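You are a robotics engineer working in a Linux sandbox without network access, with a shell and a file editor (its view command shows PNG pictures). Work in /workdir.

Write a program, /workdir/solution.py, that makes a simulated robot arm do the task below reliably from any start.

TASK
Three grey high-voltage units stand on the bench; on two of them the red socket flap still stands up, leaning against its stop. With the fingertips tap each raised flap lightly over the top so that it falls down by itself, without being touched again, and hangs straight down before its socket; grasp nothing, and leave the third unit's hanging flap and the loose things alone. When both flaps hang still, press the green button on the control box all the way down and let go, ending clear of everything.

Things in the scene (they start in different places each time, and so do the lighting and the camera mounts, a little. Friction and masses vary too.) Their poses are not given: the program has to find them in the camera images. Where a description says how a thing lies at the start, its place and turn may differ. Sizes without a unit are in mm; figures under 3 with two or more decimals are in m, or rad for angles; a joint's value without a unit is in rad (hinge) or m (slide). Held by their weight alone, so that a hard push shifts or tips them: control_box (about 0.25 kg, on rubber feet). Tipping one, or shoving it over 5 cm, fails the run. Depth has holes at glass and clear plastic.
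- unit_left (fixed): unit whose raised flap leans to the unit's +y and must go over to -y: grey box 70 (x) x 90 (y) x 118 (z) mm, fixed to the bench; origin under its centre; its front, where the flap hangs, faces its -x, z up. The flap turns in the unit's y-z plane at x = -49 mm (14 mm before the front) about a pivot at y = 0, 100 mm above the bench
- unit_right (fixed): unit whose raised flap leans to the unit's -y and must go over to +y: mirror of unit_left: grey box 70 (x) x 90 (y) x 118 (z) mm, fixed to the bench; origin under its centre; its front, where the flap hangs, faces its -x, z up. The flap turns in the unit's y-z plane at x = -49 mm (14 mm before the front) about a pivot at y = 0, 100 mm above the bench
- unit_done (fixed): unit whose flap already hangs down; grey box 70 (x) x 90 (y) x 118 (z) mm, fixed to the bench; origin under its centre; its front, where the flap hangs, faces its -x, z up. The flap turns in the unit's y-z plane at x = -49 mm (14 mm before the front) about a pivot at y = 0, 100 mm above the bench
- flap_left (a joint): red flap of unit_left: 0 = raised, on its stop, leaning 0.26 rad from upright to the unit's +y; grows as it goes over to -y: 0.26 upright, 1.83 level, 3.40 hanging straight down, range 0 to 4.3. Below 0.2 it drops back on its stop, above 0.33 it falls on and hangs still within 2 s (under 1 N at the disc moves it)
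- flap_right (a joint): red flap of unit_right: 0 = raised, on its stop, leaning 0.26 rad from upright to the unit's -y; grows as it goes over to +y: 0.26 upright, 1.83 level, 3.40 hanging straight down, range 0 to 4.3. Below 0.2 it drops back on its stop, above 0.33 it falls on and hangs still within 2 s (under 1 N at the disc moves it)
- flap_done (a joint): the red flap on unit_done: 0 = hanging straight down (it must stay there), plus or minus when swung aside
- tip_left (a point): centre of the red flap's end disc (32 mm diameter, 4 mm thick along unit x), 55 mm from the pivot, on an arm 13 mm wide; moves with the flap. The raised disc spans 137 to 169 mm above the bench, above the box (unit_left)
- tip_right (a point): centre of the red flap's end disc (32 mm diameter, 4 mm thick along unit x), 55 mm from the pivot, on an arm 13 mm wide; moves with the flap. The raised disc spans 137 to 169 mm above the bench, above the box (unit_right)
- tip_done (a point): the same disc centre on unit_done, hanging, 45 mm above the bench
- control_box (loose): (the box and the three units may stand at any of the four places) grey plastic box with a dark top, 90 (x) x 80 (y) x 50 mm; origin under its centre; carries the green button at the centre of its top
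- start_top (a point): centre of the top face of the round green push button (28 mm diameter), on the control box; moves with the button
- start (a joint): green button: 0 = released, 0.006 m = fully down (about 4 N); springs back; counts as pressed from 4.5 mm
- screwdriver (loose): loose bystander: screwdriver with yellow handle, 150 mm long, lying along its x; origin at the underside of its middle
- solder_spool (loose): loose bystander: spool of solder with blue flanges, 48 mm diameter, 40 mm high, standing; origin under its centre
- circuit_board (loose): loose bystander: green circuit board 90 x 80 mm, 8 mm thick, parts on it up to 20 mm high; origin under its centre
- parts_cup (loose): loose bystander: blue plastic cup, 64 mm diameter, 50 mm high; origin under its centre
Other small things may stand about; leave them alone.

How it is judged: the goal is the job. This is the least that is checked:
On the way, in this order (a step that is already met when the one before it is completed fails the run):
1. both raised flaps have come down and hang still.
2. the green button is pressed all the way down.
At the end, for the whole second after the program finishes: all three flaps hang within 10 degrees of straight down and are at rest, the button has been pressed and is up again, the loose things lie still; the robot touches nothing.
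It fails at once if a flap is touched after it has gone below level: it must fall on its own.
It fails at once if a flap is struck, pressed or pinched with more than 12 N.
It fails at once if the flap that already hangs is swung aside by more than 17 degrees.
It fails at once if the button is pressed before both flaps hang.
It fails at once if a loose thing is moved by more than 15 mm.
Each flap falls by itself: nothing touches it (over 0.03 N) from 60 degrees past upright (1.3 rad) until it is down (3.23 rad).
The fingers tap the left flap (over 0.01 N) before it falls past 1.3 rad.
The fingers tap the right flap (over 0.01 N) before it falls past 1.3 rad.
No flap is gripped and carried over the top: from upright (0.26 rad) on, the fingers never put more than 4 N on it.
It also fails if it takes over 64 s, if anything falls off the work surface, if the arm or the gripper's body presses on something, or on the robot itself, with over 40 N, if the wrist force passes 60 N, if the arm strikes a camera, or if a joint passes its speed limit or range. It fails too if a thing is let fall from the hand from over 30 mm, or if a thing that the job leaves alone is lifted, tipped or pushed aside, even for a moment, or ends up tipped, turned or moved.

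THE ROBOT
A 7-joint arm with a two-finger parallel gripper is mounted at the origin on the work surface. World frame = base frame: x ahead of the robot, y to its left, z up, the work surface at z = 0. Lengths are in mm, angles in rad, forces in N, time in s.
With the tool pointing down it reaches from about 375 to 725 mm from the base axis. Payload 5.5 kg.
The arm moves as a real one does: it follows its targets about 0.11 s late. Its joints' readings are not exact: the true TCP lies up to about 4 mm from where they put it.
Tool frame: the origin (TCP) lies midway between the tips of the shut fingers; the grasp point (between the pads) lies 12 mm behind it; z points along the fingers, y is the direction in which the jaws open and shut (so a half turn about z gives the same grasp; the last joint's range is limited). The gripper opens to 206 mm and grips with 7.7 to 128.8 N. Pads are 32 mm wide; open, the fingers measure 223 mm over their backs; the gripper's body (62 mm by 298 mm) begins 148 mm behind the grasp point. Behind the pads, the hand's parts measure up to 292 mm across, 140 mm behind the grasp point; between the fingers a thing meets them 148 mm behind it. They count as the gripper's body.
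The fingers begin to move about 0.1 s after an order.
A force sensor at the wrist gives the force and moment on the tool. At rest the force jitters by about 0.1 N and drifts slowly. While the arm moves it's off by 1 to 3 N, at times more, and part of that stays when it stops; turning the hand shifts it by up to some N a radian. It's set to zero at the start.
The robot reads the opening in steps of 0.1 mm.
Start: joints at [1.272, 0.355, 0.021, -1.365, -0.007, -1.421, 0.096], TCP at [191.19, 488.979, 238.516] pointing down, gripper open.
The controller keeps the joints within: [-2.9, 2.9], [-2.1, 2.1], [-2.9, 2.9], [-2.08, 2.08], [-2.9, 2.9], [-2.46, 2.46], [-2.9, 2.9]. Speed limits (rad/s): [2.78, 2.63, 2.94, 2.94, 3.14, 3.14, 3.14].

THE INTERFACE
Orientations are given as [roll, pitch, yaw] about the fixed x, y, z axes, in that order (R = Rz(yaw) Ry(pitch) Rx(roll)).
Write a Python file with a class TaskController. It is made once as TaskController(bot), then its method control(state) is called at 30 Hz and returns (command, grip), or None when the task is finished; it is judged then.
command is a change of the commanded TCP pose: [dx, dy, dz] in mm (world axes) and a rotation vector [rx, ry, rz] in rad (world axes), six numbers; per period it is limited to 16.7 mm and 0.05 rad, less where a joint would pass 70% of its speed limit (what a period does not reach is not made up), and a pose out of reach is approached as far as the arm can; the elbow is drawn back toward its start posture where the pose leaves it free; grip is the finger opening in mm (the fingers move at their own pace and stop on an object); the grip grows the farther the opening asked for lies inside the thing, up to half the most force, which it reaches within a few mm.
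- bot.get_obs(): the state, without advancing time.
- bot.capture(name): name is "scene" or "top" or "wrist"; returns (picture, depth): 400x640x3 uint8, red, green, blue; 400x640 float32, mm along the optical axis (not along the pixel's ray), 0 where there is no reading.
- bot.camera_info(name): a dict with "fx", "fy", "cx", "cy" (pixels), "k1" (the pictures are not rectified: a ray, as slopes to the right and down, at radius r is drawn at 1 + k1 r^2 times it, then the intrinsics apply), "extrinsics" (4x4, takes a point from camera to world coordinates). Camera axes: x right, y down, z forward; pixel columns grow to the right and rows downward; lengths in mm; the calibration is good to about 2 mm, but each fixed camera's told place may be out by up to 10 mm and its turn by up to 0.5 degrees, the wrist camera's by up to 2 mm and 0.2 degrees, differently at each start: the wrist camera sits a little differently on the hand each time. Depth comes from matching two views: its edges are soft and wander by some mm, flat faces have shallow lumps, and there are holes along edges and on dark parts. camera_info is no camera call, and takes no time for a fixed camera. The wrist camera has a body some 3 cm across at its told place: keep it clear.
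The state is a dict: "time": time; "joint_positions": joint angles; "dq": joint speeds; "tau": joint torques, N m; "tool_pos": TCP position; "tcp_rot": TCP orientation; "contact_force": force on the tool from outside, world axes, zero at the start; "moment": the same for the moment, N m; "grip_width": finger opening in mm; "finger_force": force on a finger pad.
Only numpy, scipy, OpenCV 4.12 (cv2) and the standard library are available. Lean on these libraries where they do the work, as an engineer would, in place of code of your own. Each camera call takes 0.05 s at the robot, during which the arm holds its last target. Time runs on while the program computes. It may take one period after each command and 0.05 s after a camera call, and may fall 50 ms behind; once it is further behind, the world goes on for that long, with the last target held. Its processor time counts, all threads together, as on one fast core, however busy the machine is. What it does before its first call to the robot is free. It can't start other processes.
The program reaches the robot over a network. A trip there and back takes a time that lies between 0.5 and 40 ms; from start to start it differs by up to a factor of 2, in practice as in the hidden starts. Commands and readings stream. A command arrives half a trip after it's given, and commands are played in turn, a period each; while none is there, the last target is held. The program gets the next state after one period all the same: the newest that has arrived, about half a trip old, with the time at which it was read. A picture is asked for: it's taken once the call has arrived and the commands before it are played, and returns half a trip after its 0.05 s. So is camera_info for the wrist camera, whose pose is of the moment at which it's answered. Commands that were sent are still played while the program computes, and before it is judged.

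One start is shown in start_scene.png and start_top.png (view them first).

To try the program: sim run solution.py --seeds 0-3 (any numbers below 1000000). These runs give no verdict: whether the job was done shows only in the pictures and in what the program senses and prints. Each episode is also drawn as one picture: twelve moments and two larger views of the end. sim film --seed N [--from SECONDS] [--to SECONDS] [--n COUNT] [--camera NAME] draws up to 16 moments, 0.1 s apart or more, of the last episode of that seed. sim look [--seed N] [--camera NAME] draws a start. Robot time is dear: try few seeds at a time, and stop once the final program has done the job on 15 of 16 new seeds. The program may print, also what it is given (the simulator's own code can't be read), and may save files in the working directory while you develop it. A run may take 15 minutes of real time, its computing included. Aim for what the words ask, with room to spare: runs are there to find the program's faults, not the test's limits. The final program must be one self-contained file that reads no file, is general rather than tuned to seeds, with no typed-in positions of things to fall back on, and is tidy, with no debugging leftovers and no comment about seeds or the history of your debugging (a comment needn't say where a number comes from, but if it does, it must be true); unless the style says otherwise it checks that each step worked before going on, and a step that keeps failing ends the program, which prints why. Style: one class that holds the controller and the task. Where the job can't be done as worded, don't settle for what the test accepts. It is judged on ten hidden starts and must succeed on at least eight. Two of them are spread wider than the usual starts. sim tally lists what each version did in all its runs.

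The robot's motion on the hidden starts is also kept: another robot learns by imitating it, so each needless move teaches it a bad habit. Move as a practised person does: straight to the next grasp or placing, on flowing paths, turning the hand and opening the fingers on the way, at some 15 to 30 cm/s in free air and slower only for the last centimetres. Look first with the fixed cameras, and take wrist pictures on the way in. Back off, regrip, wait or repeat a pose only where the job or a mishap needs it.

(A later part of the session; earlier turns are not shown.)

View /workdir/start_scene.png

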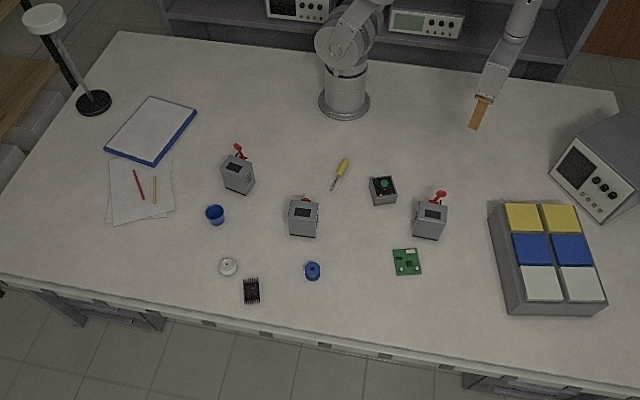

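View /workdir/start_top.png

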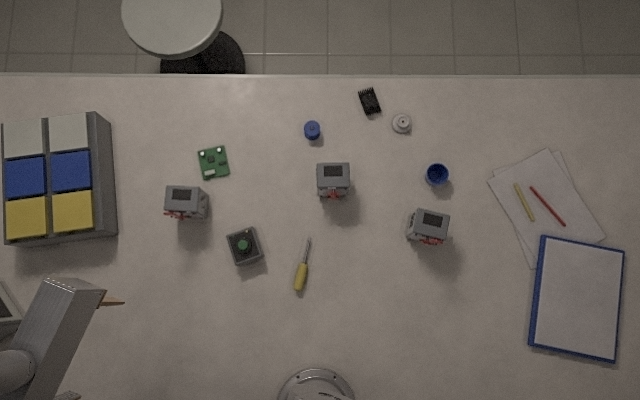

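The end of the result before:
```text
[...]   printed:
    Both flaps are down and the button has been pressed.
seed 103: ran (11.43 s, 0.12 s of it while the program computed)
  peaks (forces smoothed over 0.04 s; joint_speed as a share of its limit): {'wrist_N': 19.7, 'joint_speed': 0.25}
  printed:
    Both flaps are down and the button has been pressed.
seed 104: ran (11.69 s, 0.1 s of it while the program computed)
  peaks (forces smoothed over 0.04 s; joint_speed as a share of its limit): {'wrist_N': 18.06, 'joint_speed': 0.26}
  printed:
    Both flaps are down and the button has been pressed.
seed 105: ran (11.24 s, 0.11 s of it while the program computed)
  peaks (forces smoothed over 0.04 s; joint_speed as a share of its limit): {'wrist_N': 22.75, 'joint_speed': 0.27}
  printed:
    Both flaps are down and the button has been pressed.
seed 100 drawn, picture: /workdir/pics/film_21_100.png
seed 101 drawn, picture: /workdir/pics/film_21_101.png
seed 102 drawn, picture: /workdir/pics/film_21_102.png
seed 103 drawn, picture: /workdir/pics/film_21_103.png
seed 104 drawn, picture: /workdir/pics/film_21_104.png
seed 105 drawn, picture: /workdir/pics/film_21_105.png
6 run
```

```bash
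cd /workdir; sim run solution.py --seeds 106-115 | grep -v drawn; python3 - <<'E'
import cv2,glob,numpy as np
ims=[cv2.imread(glob.glob(f'pics/film_*_{s}.png')[0])[675:] for s in range(100,116)]
for k in range(2):
    a=[np.hstack([i[:,100:450],i[:,600:]]) for i in ims[8*k:8*k+8]]
    cv2.imwrite(f'pics/end{k}.png',np.vstack([np.hstack(a[2*r:2*r+2]) for r in range(4)]))
E
```

View /workdir/pics/end0.png

View /workdir/pics/end1.png

```text
seed 106: ran (12.9 s, 0.13 s of it while the program computed)
  peaks (forces smoothed over 0.04 s; joint_speed as a share of its limit): {'wrist_N': 12.53, 'joint_speed': 0.26}
  printed:
    Both flaps are down and the button has been pressed.
seed 107: ran (11.29 s, 0.13 s of it while the program computed)
  peaks (forces smoothed over 0.04 s; joint_speed as a share of its limit): {'wrist_N': 26.4, 'joint_speed': 0.33}
  printed:
    Both flaps are down and the button has been pressed.
seed 108: ran (13.14 s, 0.12 s of it while the program computed)
  peaks (forces smoothed over 0.04 s; joint_speed as a share of its limit): {'wrist_N': 17.2, 'joint_speed': 0.26}
  printed:
    Both flaps are down and the button has been pressed.
seed 109: ran (11.77 s, 0.13 s of it while the program computed)
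  peaks (forces smoothed over 0.04 s; joint_speed as a share of its limit): {'wrist_N': 28.75, 'joint_speed': 0.24}
  printed:
    Both flaps are down and the button has been pressed.
seed 110: ran (12.04 s, 0.11 s of it while the program computed)
  peaks (forces smoothed over 0.04 s; joint_speed as a share of its limit): {'wrist_N': 13.64, 'joint_speed': 0.29}
  printed:
    Both flaps are down and the button has been pressed.
seed 111: ran (13.62 s, 0.12 s of it while the program computed)
  peaks (forces smoothed over 0.04 s; joint_speed as a share of its limit): {'wrist_N': 12.7, 'joint_speed': 0.25}
  printed:
    Both flaps are down and the button has been pressed.
seed 112: ran (13.41 s, 0.13 s of it while the program computed)
  peaks (forces smoothed over 0.04 s; joint_speed as a share of its limit): {'wrist_N': 12.27, 'joint_speed': 0.29}
  printed:
    Both flaps are down and the button has been pressed.
seed 113: ran (10.99 s, 0.12 s of it while the program computed)
  peaks (forces smoothed over 0.04 s; joint_speed as a share of its limit): {'wrist_N': 26.09, 'joint_speed': 0.27}
  printed:
    Both flaps are down and the button has been pressed.
seed 114: ran (11.34 s, 0.11 s of it while the program computed)
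  peaks (forces smoothed over 0.04 s; joint_speed as a share of its limit): {'wrist_N': 17.04, 'joint_speed': 0.24}
  printed:
    Both flaps are down and the button has been pressed.
seed 115: ran (13.09 s, 0.1 s of it while the program computed)
  peaks (forces smoothed over 0.04 s; joint_speed as a share of its limit): {'wrist_N': 12.38, 'joint_speed': 0.25}
  printed:
    Both flaps are down and the button has been pressed.
10 run
```

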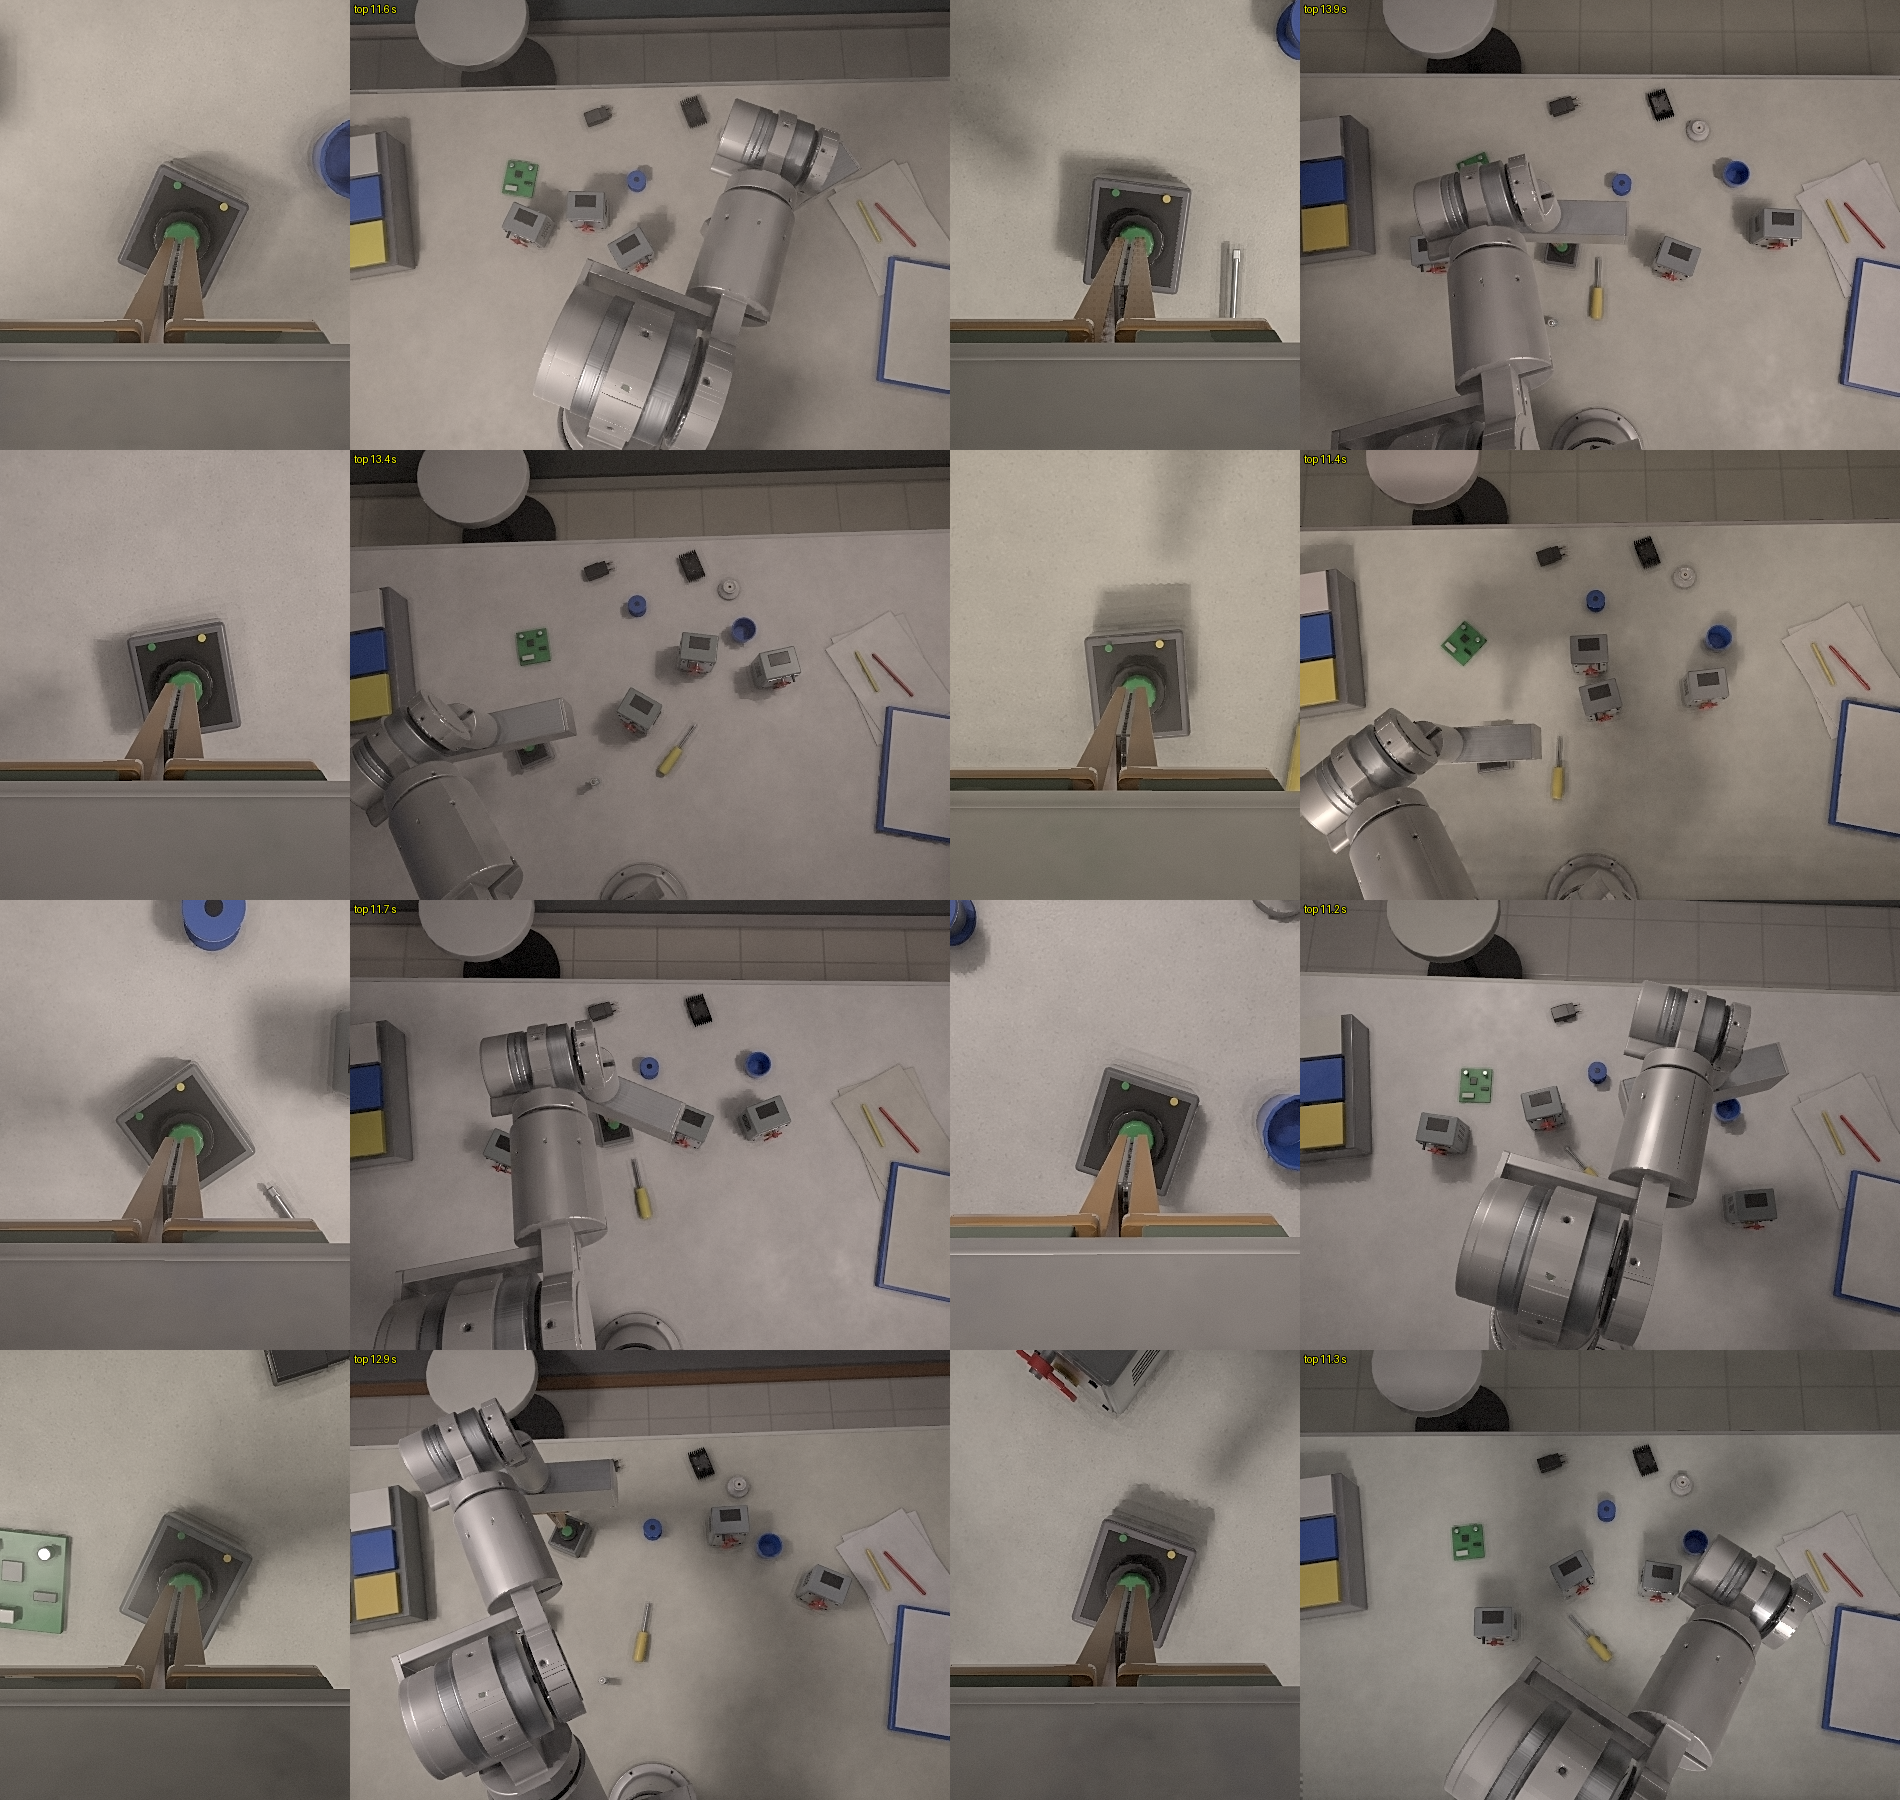

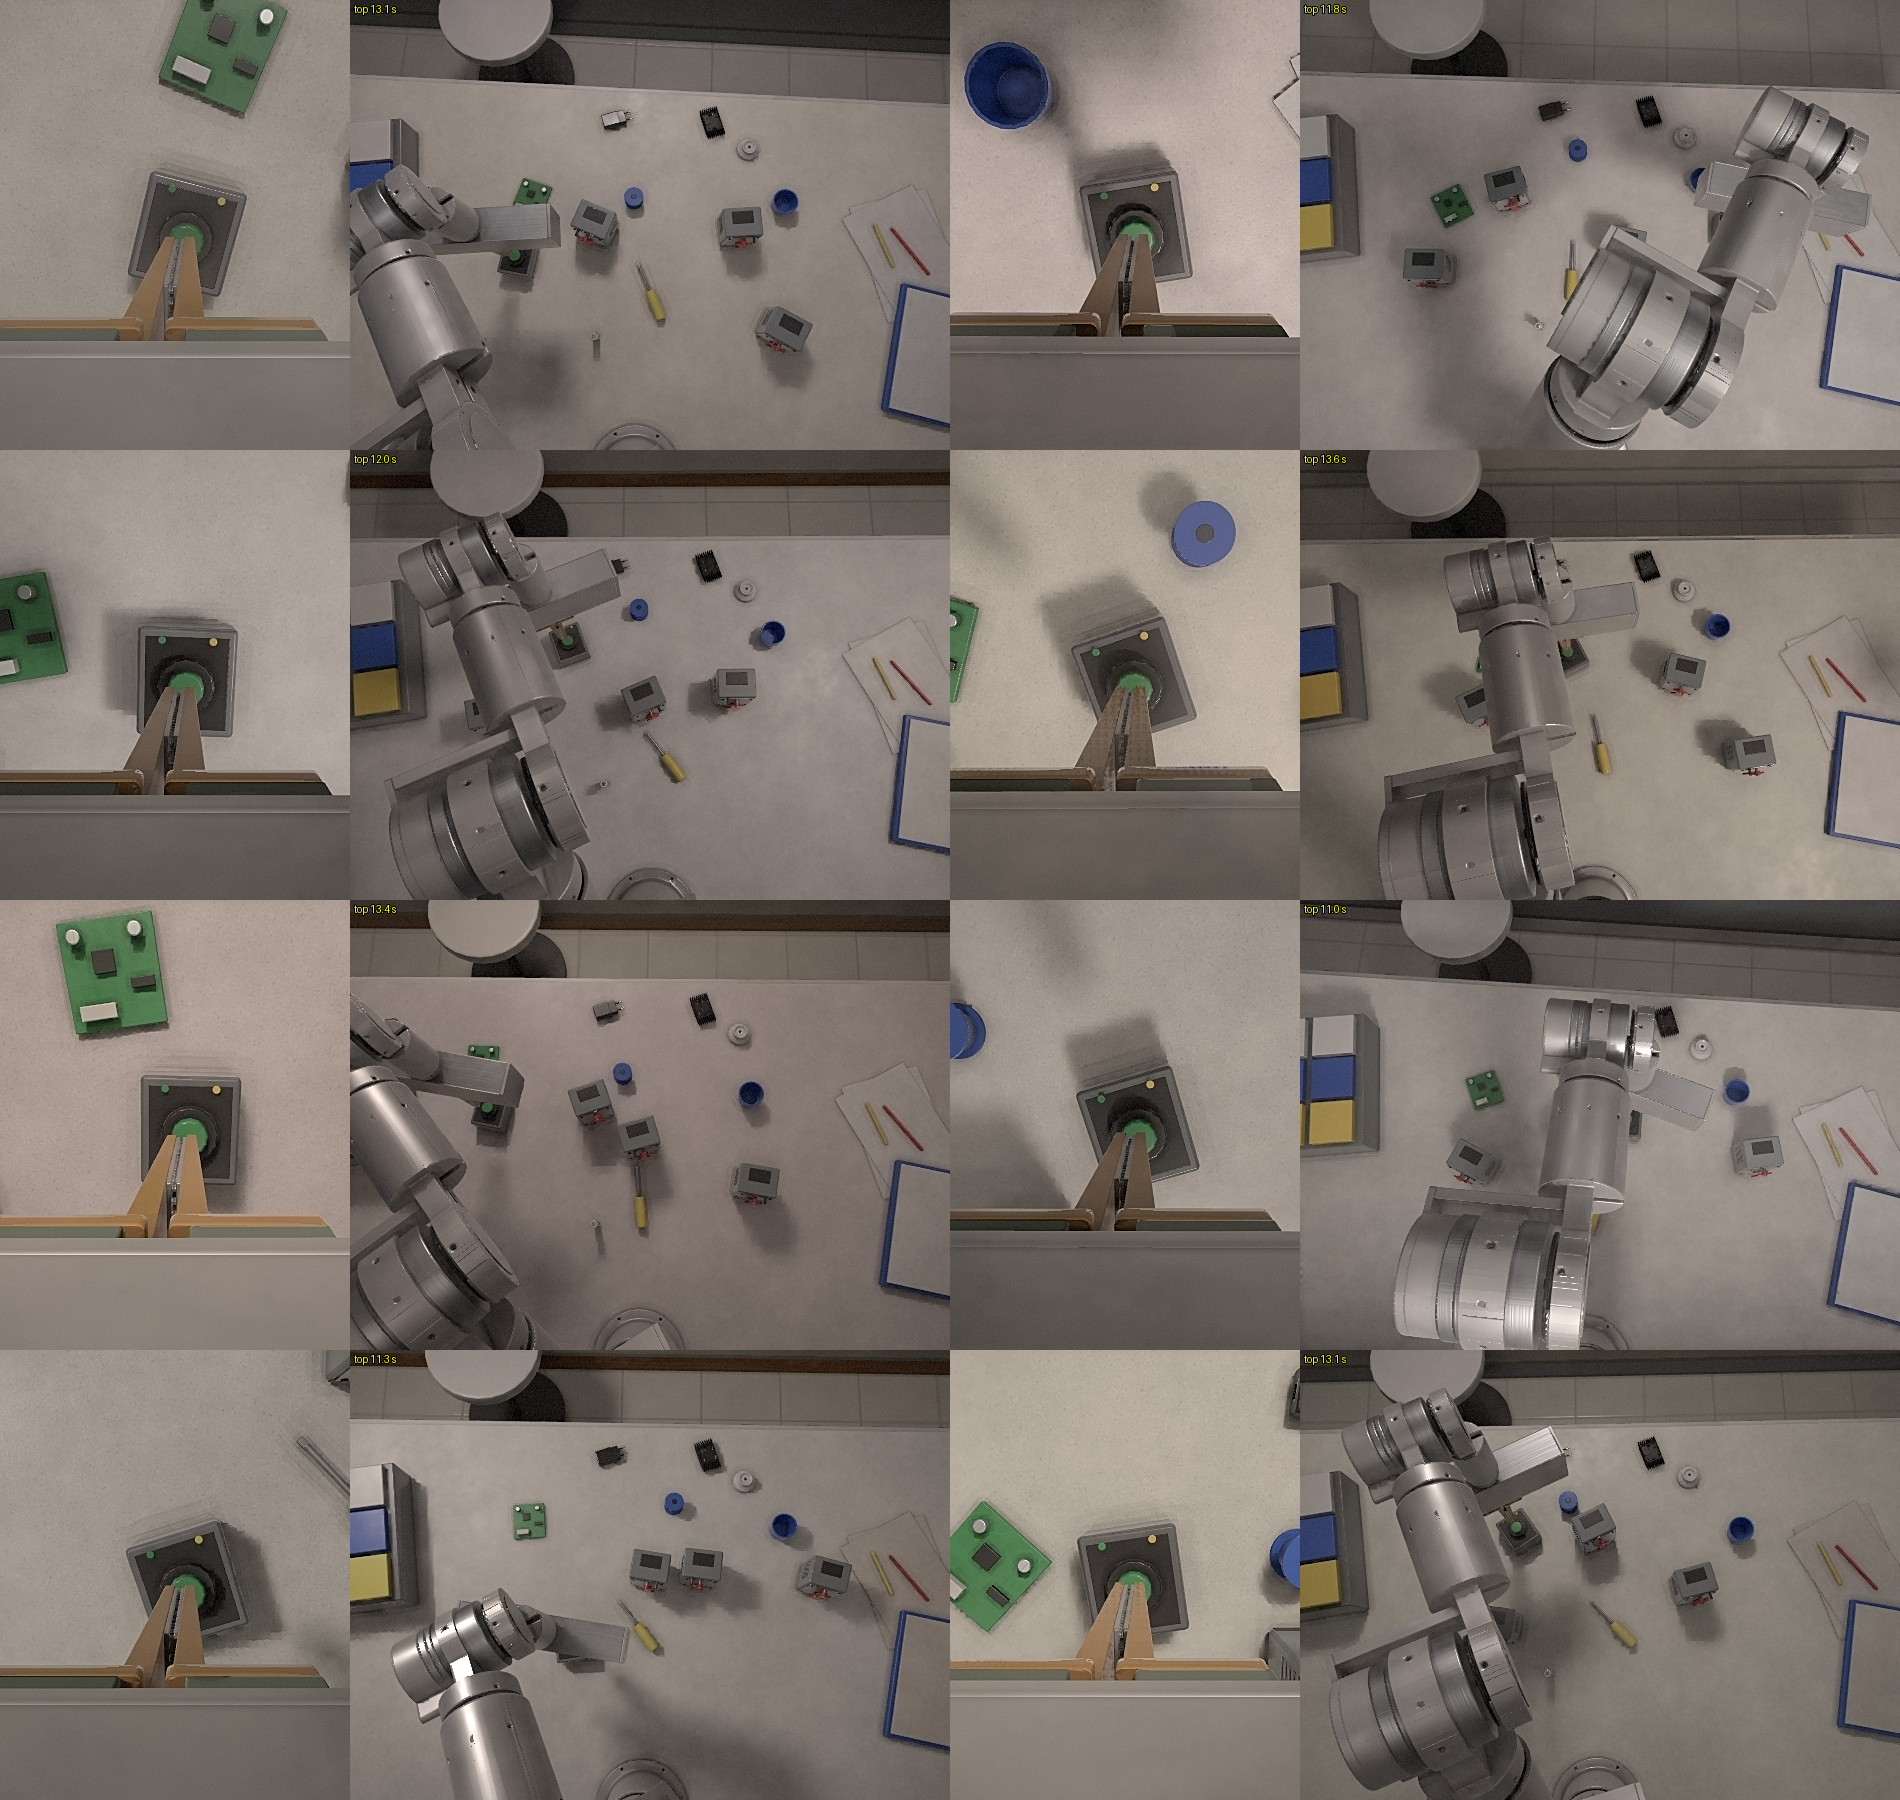

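```bash
cd /workdir; python3 - <<'E'
import cv2,glob,numpy as np
a=[]
for s in (101,104,106,109,110,111,113,115):
    i=cv2.imread(glob.glob(f'pics/film_*_{s}.png')[0])
    a.append(cv2.resize(np.hstack([i[70:160,75:240],i[520:610,975:1140]]),None,fx=2.8,fy=2.8,interpolation=cv2.INTER_CUBIC))
cv2.imwrite('pics/end2.png',np.vstack([np.hstack(a[2*r:2*r+2]) for r in range(4)]))
E
sim tally | tail -30; mkdir -p dev; mv an*.py ed*.py v.py v2.py p.py off.py grab.py fault.py reach.py dev.py tail.txt dev/; ls
```

View /workdir/pics/end2.png

```text
version 1, grab.py: 8 runs, on seeds 0-7; peak wrist force 0 N, highest fall 0 mm, largest shift of a thing to be left alone 0 mm
version 2, dev.py: 1 runs, on seeds 0; peak wrist force 33 N, highest fall 0 mm, largest shift of a thing to be left alone 0 mm
version 3, dev.py: 4 runs, on seeds 0,4,6-7; peak wrist force 23 N, highest fall 0 mm, largest shift of a thing to be left alone 0 mm
version 4, fault.py: 1 runs, on seeds 1; peak wrist force 13 N, highest fall 0 mm, largest shift of a thing to be left alone 0 mm
version 5, reach.py: 1 runs, on seeds 1; peak wrist force 4 N, highest fall 0 mm, largest shift of a thing to be left alone 0 mm
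version 6, solution.py as it stands: 16 runs, on seeds 100-115; peak wrist force 29 N, highest fall 0 mm, largest shift of a thing to be left alone 0 mm
data
dev
pics
solution.py
start_scene.png
start_top.png
```

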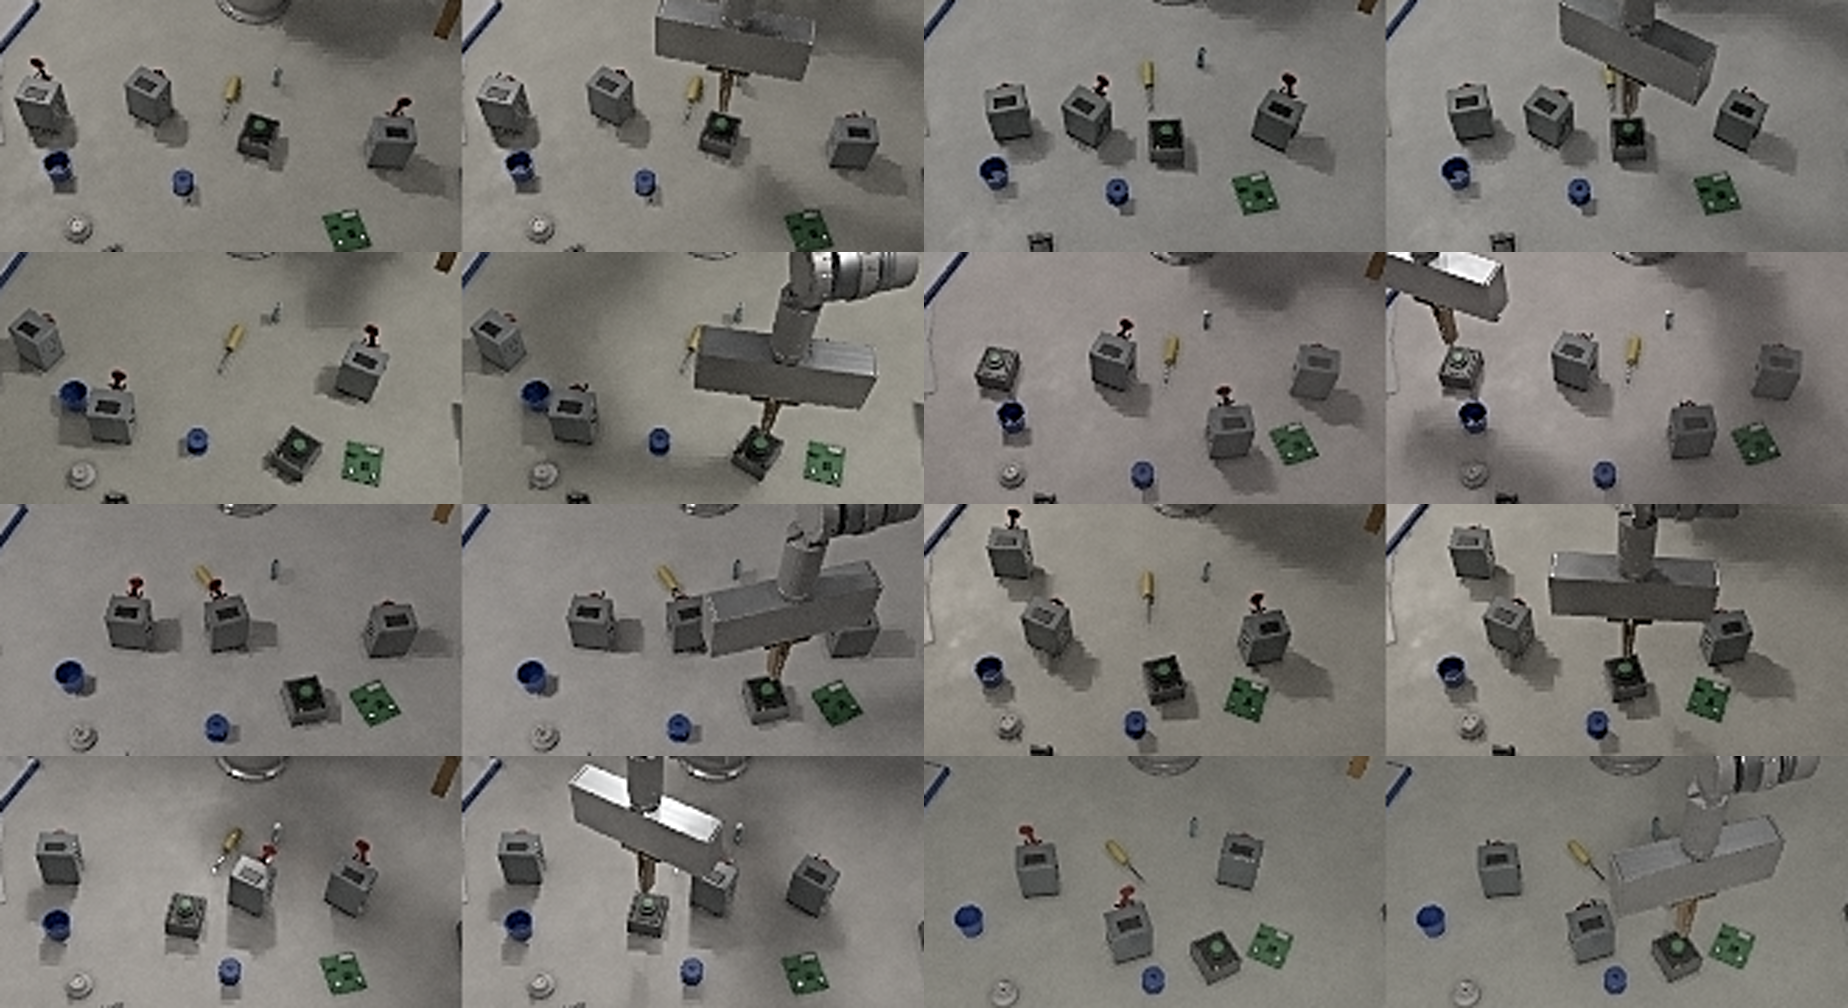

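```bash
cd /workdir; python3 -c "
import cv2,glob
i=cv2.imread(glob.glob('pics/film_*_106.png')[0])[:675]
cv2.imwrite('pics/e106.png',cv2.resize(i,None,fx=1.6,fy=1.6,interpolation=cv2.INTER_CUBIC))"
```

View /workdir/pics/e106.png

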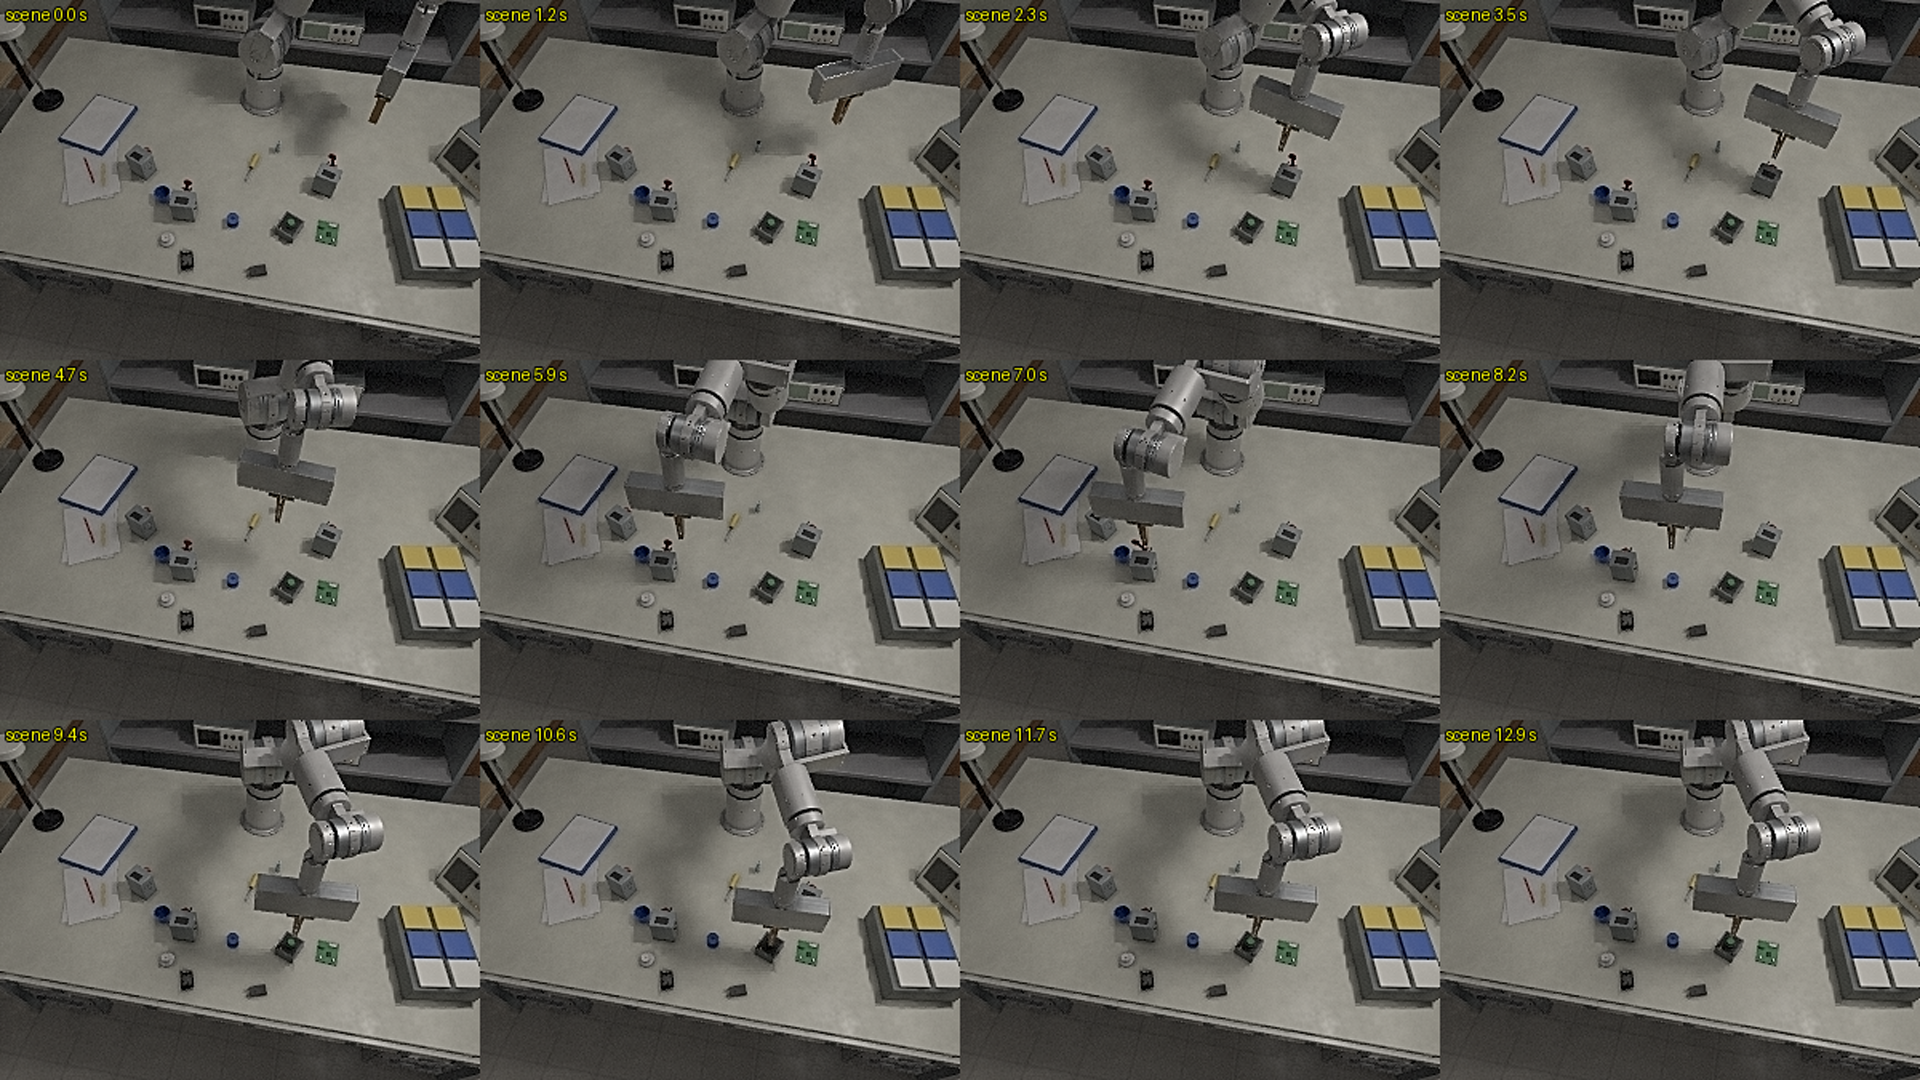

